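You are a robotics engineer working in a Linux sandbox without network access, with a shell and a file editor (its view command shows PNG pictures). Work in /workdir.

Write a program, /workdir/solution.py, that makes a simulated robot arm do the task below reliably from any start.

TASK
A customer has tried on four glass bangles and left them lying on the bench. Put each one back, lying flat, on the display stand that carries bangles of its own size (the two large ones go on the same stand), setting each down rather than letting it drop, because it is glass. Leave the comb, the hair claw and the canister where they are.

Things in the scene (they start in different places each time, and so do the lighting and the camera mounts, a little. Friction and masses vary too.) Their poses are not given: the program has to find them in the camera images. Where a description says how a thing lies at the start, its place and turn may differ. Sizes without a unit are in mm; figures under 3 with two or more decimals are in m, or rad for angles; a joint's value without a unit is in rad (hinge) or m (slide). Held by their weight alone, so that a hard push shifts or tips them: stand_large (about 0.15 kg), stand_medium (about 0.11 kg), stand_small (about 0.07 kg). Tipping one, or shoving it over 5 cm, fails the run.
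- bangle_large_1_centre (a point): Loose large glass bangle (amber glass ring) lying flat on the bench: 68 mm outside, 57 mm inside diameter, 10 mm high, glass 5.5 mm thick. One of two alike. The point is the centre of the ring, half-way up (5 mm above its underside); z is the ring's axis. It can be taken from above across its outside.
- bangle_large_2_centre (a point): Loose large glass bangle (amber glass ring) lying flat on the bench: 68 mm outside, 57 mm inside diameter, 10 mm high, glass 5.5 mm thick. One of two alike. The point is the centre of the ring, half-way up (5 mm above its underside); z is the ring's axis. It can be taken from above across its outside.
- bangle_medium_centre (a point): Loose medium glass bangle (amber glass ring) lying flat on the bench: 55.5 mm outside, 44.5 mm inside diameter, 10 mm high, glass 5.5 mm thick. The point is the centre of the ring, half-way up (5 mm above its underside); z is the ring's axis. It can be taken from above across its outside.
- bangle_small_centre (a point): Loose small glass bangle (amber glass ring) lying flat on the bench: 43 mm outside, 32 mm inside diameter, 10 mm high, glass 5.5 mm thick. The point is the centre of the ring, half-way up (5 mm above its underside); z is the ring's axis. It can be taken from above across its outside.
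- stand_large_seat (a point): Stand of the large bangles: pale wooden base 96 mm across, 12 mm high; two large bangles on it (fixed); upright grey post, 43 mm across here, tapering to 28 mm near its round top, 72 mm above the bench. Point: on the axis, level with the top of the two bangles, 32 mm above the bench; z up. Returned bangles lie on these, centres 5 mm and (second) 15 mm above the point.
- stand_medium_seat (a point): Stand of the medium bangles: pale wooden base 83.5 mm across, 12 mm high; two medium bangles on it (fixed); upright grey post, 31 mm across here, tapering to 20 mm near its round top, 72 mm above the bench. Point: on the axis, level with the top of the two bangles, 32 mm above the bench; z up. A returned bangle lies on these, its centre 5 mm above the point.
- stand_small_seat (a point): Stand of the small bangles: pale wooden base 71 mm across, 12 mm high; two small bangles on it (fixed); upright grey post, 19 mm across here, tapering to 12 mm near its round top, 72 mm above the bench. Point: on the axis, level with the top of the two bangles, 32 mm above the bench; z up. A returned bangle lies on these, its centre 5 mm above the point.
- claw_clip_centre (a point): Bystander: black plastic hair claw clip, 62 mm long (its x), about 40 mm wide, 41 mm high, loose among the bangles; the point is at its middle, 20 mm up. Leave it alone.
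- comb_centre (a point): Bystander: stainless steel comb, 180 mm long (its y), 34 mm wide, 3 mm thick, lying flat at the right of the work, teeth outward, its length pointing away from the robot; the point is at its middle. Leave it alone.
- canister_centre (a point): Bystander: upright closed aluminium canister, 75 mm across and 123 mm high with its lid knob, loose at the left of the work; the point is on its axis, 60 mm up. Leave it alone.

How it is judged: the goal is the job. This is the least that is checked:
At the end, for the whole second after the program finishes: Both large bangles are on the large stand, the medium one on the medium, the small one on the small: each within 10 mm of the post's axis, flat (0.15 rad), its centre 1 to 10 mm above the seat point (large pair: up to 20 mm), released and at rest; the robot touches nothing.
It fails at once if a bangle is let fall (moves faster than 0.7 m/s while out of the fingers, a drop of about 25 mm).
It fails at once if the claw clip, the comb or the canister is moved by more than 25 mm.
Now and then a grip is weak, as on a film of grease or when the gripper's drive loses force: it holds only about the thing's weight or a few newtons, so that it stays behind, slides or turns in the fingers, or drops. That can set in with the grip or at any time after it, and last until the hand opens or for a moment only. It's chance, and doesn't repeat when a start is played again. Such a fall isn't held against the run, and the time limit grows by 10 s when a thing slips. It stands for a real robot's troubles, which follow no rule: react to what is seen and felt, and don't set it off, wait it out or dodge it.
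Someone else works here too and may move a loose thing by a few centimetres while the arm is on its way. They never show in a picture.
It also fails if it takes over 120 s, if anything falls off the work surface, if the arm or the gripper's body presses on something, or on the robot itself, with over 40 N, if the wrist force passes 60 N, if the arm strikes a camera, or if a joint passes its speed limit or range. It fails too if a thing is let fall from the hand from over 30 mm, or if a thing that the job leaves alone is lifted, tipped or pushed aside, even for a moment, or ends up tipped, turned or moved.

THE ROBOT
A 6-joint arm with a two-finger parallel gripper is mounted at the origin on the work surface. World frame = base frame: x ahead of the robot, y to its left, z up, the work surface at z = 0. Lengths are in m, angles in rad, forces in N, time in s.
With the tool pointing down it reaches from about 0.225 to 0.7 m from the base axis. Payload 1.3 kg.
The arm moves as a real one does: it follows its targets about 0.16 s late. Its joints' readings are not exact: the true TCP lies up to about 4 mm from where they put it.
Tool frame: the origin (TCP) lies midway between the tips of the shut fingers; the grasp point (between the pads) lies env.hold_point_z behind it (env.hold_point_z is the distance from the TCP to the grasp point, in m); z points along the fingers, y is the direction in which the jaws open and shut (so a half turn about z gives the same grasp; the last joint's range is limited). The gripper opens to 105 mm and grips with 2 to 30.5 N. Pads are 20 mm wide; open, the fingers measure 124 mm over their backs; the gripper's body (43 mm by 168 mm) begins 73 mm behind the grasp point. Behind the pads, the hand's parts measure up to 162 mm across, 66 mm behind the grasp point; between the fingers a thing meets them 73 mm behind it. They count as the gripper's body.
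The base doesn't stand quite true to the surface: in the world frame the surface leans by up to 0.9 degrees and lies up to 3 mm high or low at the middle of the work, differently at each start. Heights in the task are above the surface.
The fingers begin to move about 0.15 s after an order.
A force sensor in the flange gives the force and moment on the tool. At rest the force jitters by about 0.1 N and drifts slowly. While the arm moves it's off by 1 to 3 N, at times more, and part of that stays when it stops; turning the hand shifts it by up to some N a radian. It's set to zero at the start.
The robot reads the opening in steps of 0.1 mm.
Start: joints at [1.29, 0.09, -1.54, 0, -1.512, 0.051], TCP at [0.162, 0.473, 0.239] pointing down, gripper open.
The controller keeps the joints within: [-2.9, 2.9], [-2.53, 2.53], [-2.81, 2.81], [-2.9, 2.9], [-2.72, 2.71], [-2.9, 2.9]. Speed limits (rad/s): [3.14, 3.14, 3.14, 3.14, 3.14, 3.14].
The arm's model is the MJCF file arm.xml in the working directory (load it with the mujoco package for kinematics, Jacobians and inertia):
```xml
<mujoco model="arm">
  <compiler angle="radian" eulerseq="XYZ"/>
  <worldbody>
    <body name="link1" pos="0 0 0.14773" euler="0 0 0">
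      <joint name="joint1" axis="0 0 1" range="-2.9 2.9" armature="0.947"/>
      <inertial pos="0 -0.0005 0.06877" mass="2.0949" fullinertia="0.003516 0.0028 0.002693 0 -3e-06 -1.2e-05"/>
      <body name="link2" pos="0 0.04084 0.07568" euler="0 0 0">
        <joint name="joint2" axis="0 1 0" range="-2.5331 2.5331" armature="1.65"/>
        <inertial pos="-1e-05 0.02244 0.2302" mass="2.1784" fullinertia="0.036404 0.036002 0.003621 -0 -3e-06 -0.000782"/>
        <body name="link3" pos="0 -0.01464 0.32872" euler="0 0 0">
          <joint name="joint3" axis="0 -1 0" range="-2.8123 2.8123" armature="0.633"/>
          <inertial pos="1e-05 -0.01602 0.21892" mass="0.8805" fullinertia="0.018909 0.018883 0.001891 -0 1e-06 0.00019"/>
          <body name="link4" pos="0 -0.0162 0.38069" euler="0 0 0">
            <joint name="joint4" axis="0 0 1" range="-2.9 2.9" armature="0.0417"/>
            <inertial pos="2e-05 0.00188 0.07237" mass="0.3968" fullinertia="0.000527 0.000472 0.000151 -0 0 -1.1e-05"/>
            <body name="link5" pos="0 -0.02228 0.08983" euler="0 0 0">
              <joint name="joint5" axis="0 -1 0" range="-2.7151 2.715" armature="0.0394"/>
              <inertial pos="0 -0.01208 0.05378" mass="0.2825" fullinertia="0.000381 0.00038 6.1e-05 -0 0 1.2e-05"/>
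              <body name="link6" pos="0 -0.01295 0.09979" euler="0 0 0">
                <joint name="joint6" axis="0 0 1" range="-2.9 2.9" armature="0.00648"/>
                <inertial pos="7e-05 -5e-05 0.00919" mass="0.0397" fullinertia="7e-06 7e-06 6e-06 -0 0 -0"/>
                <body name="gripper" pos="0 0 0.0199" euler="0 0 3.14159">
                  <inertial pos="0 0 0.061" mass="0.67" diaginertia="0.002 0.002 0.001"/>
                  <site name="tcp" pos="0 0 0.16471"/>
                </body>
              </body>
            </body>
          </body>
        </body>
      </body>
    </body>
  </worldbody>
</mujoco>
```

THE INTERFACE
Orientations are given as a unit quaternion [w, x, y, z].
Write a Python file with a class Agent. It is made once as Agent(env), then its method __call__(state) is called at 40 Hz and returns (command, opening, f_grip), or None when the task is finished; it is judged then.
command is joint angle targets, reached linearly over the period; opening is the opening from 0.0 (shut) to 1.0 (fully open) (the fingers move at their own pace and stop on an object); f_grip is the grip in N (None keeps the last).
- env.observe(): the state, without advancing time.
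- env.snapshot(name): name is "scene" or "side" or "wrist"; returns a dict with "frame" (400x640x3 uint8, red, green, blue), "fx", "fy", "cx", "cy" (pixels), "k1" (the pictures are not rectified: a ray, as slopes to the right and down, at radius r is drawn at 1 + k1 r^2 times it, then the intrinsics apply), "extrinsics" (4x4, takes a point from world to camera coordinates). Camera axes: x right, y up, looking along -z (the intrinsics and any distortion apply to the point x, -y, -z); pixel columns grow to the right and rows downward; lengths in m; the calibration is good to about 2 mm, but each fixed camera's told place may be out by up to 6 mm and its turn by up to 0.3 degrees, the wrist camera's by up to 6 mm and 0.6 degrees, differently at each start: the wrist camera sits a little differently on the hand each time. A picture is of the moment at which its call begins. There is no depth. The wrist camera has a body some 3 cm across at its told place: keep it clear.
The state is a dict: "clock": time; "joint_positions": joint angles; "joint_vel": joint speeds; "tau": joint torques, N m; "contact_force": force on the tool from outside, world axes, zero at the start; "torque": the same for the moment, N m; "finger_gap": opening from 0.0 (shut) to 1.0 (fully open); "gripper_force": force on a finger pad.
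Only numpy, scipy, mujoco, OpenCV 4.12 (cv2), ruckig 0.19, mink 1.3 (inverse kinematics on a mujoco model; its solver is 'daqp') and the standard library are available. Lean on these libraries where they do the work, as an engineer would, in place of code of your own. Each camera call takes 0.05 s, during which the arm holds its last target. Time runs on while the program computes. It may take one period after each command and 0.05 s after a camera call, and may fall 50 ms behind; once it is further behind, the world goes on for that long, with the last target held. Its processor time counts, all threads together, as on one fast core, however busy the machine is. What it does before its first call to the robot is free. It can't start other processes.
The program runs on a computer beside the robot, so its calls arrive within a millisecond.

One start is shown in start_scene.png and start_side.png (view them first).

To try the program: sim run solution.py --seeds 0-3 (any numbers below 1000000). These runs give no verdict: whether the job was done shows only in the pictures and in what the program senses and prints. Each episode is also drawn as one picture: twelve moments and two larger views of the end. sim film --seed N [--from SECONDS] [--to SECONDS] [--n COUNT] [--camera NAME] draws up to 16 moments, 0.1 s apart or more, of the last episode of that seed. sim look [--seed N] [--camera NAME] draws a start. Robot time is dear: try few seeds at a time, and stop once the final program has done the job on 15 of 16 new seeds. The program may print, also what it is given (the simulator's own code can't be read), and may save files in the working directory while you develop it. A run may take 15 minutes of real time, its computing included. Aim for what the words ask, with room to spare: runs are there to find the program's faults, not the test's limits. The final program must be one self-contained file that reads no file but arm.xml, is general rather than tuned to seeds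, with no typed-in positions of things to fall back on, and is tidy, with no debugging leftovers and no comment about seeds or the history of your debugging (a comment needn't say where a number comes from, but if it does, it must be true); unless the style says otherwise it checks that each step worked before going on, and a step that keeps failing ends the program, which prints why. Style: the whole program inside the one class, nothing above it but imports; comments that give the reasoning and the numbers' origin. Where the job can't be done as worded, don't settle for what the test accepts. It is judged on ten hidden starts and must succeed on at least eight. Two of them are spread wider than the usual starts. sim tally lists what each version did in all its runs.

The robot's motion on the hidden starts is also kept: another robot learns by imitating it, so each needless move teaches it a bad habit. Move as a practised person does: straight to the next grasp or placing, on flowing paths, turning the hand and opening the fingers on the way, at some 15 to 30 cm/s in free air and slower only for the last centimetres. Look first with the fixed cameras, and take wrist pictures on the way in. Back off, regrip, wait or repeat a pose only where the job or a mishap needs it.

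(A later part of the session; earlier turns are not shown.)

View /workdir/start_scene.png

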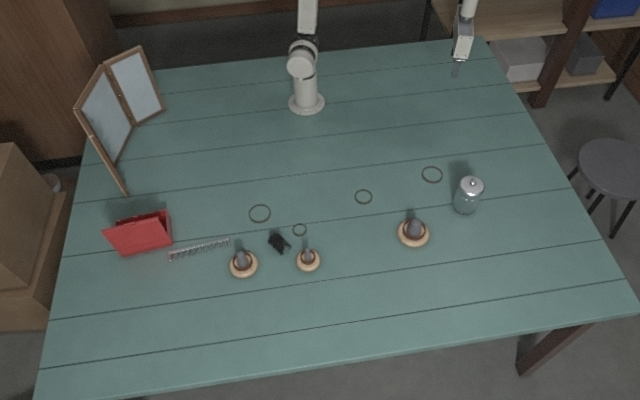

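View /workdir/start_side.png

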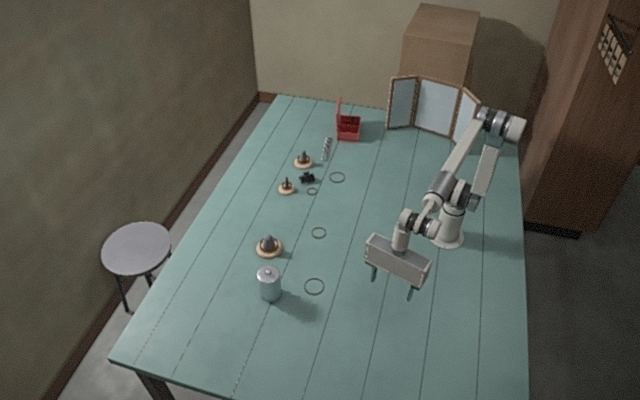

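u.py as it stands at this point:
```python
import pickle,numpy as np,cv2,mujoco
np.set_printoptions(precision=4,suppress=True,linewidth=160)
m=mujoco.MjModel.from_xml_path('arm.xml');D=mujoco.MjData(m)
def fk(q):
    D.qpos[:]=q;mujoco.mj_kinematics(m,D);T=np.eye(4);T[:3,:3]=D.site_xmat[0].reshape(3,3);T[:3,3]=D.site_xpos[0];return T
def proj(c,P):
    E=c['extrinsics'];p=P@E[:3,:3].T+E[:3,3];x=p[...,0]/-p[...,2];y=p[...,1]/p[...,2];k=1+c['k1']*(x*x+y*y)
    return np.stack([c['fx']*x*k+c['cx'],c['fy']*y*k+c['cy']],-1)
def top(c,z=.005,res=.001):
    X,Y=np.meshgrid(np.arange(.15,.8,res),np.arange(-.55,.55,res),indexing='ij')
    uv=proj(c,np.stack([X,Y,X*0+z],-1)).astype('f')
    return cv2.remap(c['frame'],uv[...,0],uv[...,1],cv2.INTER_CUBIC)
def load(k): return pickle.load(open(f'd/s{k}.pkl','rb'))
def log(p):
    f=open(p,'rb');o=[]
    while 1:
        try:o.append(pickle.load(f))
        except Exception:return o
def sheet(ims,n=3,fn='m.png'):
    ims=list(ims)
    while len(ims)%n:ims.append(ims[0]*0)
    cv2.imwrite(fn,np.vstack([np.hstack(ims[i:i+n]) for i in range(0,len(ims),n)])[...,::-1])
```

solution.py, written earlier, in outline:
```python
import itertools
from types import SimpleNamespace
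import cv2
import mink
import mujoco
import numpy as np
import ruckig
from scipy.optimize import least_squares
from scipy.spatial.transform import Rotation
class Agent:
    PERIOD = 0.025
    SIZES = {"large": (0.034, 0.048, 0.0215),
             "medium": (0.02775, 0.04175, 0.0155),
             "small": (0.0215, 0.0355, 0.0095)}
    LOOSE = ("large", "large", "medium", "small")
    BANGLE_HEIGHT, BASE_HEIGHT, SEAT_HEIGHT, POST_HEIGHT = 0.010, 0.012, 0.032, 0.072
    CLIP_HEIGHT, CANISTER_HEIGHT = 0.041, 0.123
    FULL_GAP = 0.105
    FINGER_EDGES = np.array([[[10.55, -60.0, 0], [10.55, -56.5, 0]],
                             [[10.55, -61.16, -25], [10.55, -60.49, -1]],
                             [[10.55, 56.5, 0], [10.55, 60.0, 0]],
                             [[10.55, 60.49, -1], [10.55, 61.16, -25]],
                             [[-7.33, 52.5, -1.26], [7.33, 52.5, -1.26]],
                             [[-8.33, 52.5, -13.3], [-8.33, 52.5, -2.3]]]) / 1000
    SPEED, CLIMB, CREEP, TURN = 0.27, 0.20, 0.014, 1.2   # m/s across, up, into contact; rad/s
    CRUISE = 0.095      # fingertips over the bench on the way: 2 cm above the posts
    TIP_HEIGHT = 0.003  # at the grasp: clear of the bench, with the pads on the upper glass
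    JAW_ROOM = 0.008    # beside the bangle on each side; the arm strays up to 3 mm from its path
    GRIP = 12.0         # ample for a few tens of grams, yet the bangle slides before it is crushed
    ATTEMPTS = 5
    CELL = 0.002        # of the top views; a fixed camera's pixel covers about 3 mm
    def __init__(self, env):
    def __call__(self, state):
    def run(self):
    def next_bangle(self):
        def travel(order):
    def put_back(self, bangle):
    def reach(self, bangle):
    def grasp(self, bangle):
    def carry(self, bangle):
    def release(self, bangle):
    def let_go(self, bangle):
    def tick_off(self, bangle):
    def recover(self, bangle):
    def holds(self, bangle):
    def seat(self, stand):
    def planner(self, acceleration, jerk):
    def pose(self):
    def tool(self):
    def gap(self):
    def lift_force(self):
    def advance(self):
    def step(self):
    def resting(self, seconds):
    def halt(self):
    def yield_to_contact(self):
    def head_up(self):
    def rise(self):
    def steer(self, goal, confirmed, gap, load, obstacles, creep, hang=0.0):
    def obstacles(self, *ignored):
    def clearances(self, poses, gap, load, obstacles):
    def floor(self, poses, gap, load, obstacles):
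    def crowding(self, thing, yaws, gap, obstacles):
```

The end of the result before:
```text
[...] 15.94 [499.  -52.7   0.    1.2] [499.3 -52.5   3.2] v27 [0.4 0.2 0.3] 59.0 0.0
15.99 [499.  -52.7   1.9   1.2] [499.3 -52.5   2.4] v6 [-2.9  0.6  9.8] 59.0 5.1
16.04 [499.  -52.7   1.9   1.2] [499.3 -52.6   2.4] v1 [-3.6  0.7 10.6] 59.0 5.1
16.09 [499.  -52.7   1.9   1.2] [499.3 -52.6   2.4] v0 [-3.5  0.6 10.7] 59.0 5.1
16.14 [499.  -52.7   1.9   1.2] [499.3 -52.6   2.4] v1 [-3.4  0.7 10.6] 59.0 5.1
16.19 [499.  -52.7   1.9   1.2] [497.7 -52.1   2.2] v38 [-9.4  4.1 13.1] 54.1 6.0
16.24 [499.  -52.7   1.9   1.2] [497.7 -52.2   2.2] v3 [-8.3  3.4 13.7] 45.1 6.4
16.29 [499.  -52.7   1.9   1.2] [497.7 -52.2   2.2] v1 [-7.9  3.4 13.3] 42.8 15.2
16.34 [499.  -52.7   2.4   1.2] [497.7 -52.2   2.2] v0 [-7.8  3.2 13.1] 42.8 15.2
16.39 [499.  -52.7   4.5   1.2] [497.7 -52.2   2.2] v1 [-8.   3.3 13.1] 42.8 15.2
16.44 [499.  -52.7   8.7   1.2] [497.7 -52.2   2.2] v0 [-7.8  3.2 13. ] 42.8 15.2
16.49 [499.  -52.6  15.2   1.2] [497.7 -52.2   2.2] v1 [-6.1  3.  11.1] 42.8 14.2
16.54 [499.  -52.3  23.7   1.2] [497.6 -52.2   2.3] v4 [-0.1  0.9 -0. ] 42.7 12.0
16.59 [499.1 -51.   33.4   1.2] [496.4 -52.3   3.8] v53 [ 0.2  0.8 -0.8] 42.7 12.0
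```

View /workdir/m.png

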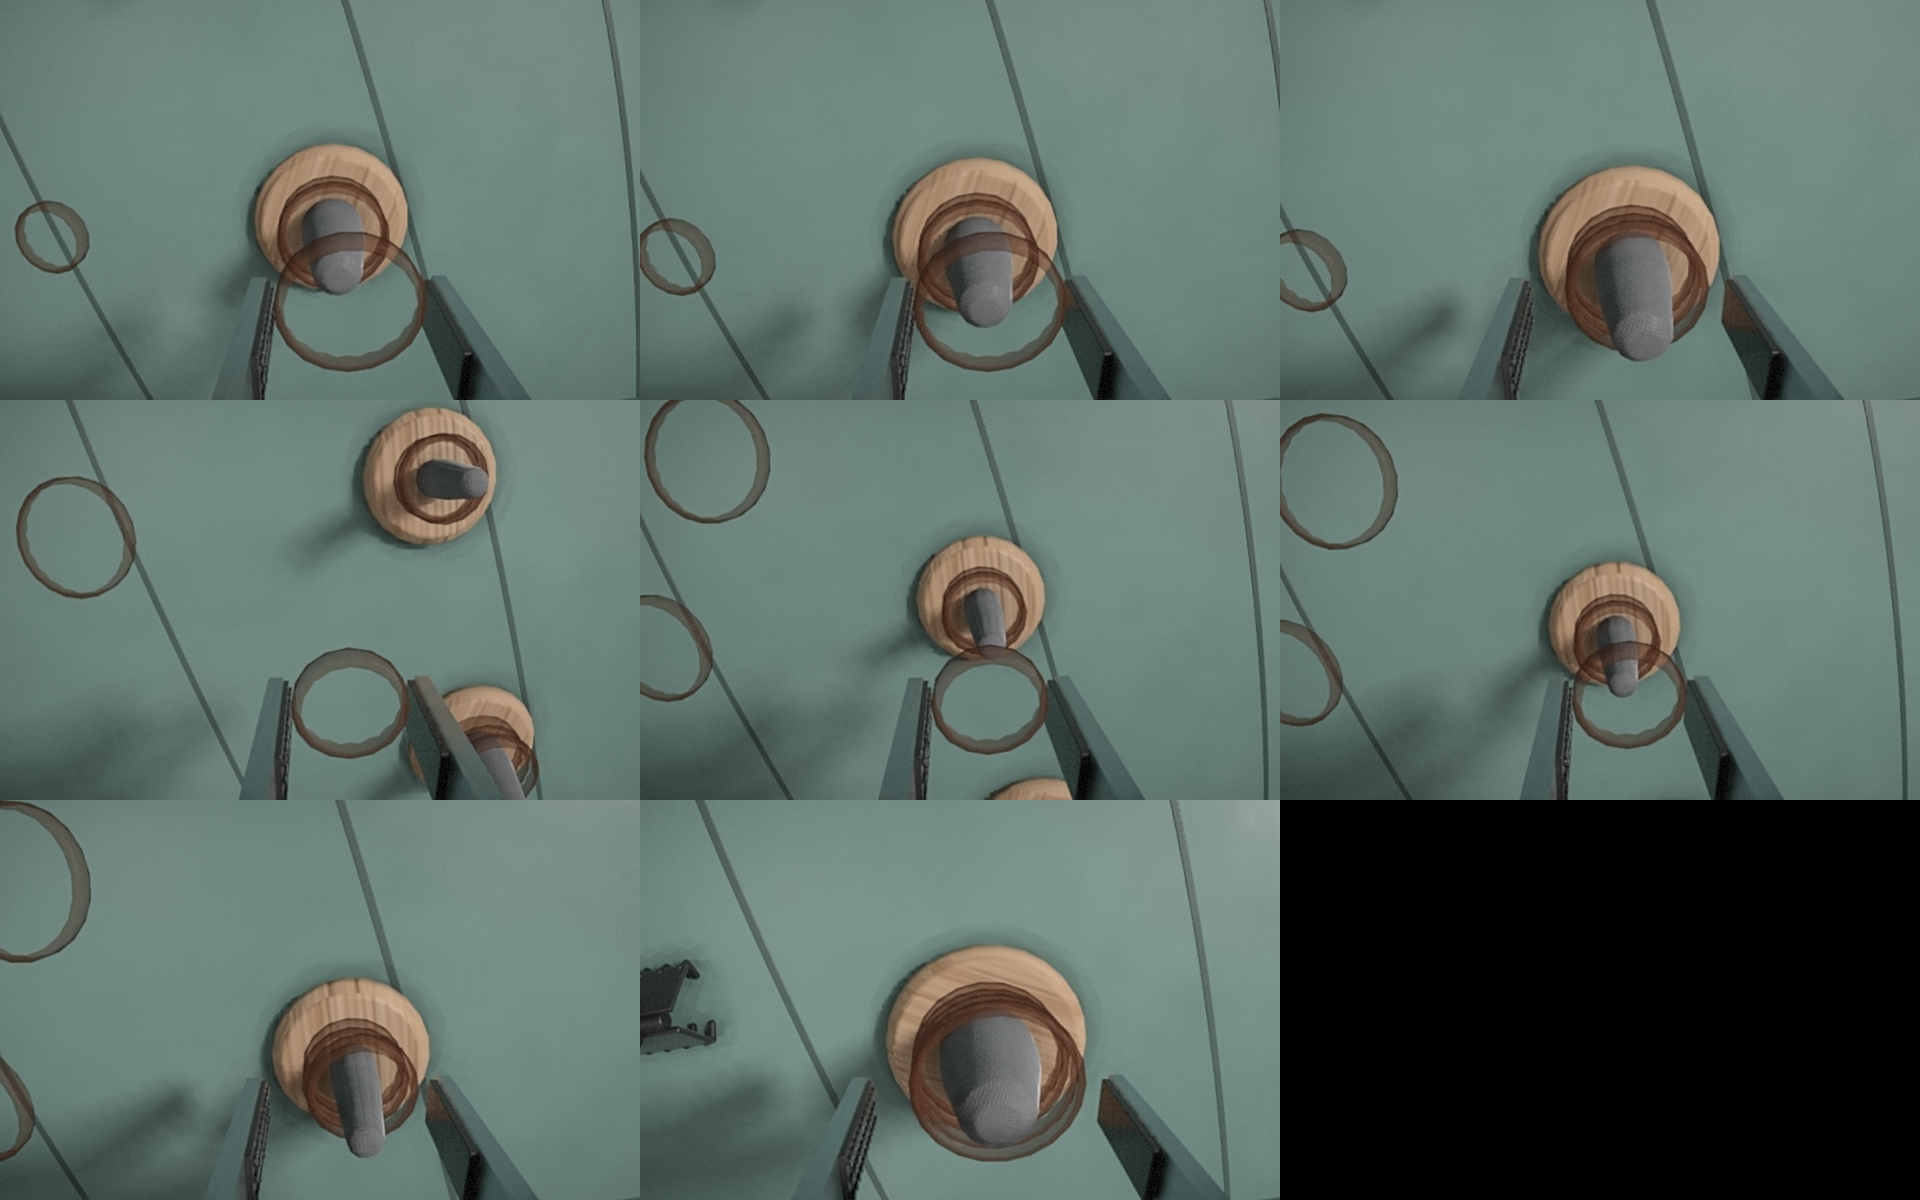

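```bash
cd /workdir; cat > an.py <<'E'
from u import *
import solution,sys
from types import SimpleNamespace as NS
class Env:
    def snapshot(s,n):return dict(s.d)
e=Env();a=solution.Agent(e)
def shots(k):
    cur=None
    for l in log(f'd/run{k}.pkl'):
        if l[0]=='im':
            e.d=l[3];cur=a.picture(l[1])
            if l[1]=='wrist':cur.extrinsics=l[4]@cur.extrinsics;cur.tool=fk(l[2]['joint_positions']);cur.gap=l[2]['finger_gap']*.105
        elif l[0]=='ev':yield cur,l[1],l[2]
E
cat > an1.py <<'E'
from an import *
for st in(False,True):
 for db in(0,.6,1.):
  print('stand',st,'bias',db)
  for k in(0,1):
    o=[]
    for s,t,v in shots(k):
      if v[0]=='sight' and v[2]==st and v[7]>.74:
        R=a.SIZES[v[1]][st];im=s.log[...,0]-.7*s.log[...,1] if st else a.glassiness(s)
        def out(x):
            p=a.rim(s,x,np.zeros(2),R,st);return p-db*a.normals(p)
        x,f=a.fit_edges(im,out,v[4]/1e3,.001,(5,3));o.append('%.0f:%.1f'%(v[9][2],x[2]*1e3))
      if v[0]=='carry':o.append('|')
    print(*o)
print('pile')
for k in(0,1):
  for s,t,v in shots(k):
    if v[0]=='pile':
      R=a.SIZES[v[2]][0];im=a.glassiness(s);o=[]
      for lev in(0,1):
        c=v[3]+[0,0,.026+(v[4]+.5+lev)*.01];best=[]
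        for dx in np.arange(-8,8.1):
          for dy in np.arange(-8,8.1):
            p=a.rim(s,c+[dx/1e3,dy/1e3,0],np.zeros(2),R);n=a.normals(p)
            d=np.nan_to_num(a.sample(im,p-2.5*n)-a.sample(im,p+1*n));best.append((round(float((d/.25).clip(-.5,1).mean()),2),int(dx),int(dy)))
        o.append(max(best));o.append(max(b for b in best if np.hypot(*b[1:])<3.1))
      print(v[2],o)
E
python an1.py
```

```text
stand False bias 0
97:1.9 93:2.9 43:3.8 | 67:1.5 94:1.3 93:2.1 73:3.2 27:4.0 | 97:5.8 98:6.2 93:7.1 43:7.3 | 99:6.5 88:7.4 36:8.0 |
238:-6.0 234:-6.1 178:-2.7 113:0.4 89:3.3 48:4.1 | 93:4.5 90:5.6 40:6.0 | 89:0.7 43:2.1 | 93:0.8 90:2.1 38:2.7 |
stand False bias 0.6
97:5.2 93:5.8 43:5.6 | 67:4.7 94:5.2 93:5.8 73:6.2 27:6.1 | 97:8.5 98:8.6 93:9.3 43:8.8 | 99:9.1 88:9.6 36:9.3 |
238:3.1 234:2.2 178:3.6 113:4.3 89:6.1 48:5.9 | 93:7.1 90:7.8 40:7.4 | 89:4.2 43:4.4 | 93:3.4 90:4.4 38:4.1 |
stand False bias 1.0
97:7.3 93:7.6 43:6.8 | 67:6.7 94:7.6 93:8.3 73:8.2 27:7.3 | 97:10.2 98:10.3 93:10.8 43:9.6 | 99:10.8 88:11.0 36:10.2 |
238:8.7 234:8.2 178:7.2 113:6.7 89:8.0 48:7.2 | 93:8.7 90:9.3 40:8.4 | 89:6.8 43:5.9 | 93:5.2 90:5.9 38:5.0 |
stand True bias 0
71:5.2 98:5.7 86:5.7 | 99:6.7 95:7.1 85:6.5 | 102:9.1 97:8.9 | 104:9.1 100:9.3 |
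94:2.6 65:3.0 | 101:2.2 97:2.0 59:2.0 | 97:3.3 94:3.0 84:2.2 | 96:1.6 81:1.8 |
stand True bias 0.6
71:6.6 98:7.6 86:7.4 | 99:8.8 95:9.1 85:8.7 | 102:10.7 97:10.6 | 104:10.7 100:10.9 |
94:4.7 65:4.5 | 101:3.8 97:3.7 59:3.2 | 97:5.4 94:5.2 84:4.5 | 96:3.4 81:3.3 |
stand True bias 1.0
71:7.7 98:8.8 86:8.6 | 99:10.0 95:10.4 85:9.8 | 102:11.6 97:11.7 | 104:11.7 100:12.1 |
94:5.9 65:5.4 | 101:4.9 97:4.9 59:4.0 | 97:6.7 94:6.6 84:5.8 | 96:4.6 81:4.4 |
pile
medium [(0.66, 0, -1), (0.66, 0, -1), (0.69, 1, 5), (0.49, 0, 3)]
small [(0.75, 2, -1), (0.75, 2, -1), (0.75, 2, 6), (0.33, 2, 2)]
large [(0.51, 0, -1), (0.51, 0, -1), (0.69, 2, 5), (0.46, 1, 2)]
large [(0.69, 1, -1), (0.69, 1, -1), (0.7, 2, 7), (0.3, 2, 2)]
medium [(0.7, 1, -1), (0.7, 1, -1), (0.68, 1, 5), (0.38, 2, 2)]
large [(0.57, 1, -1), (0.57, 1, -1), (0.67, 1, 5), (0.3, 0, 3)]
small [(0.66, 1, 5), (0.61, 2, -1), (0.76, 2, 6), (0.35, 2, 2)]
large [(0.74, 1, -1), (0.74, 1, -1), (0.66, 1, 7), (0.23, 2, 2)]
```

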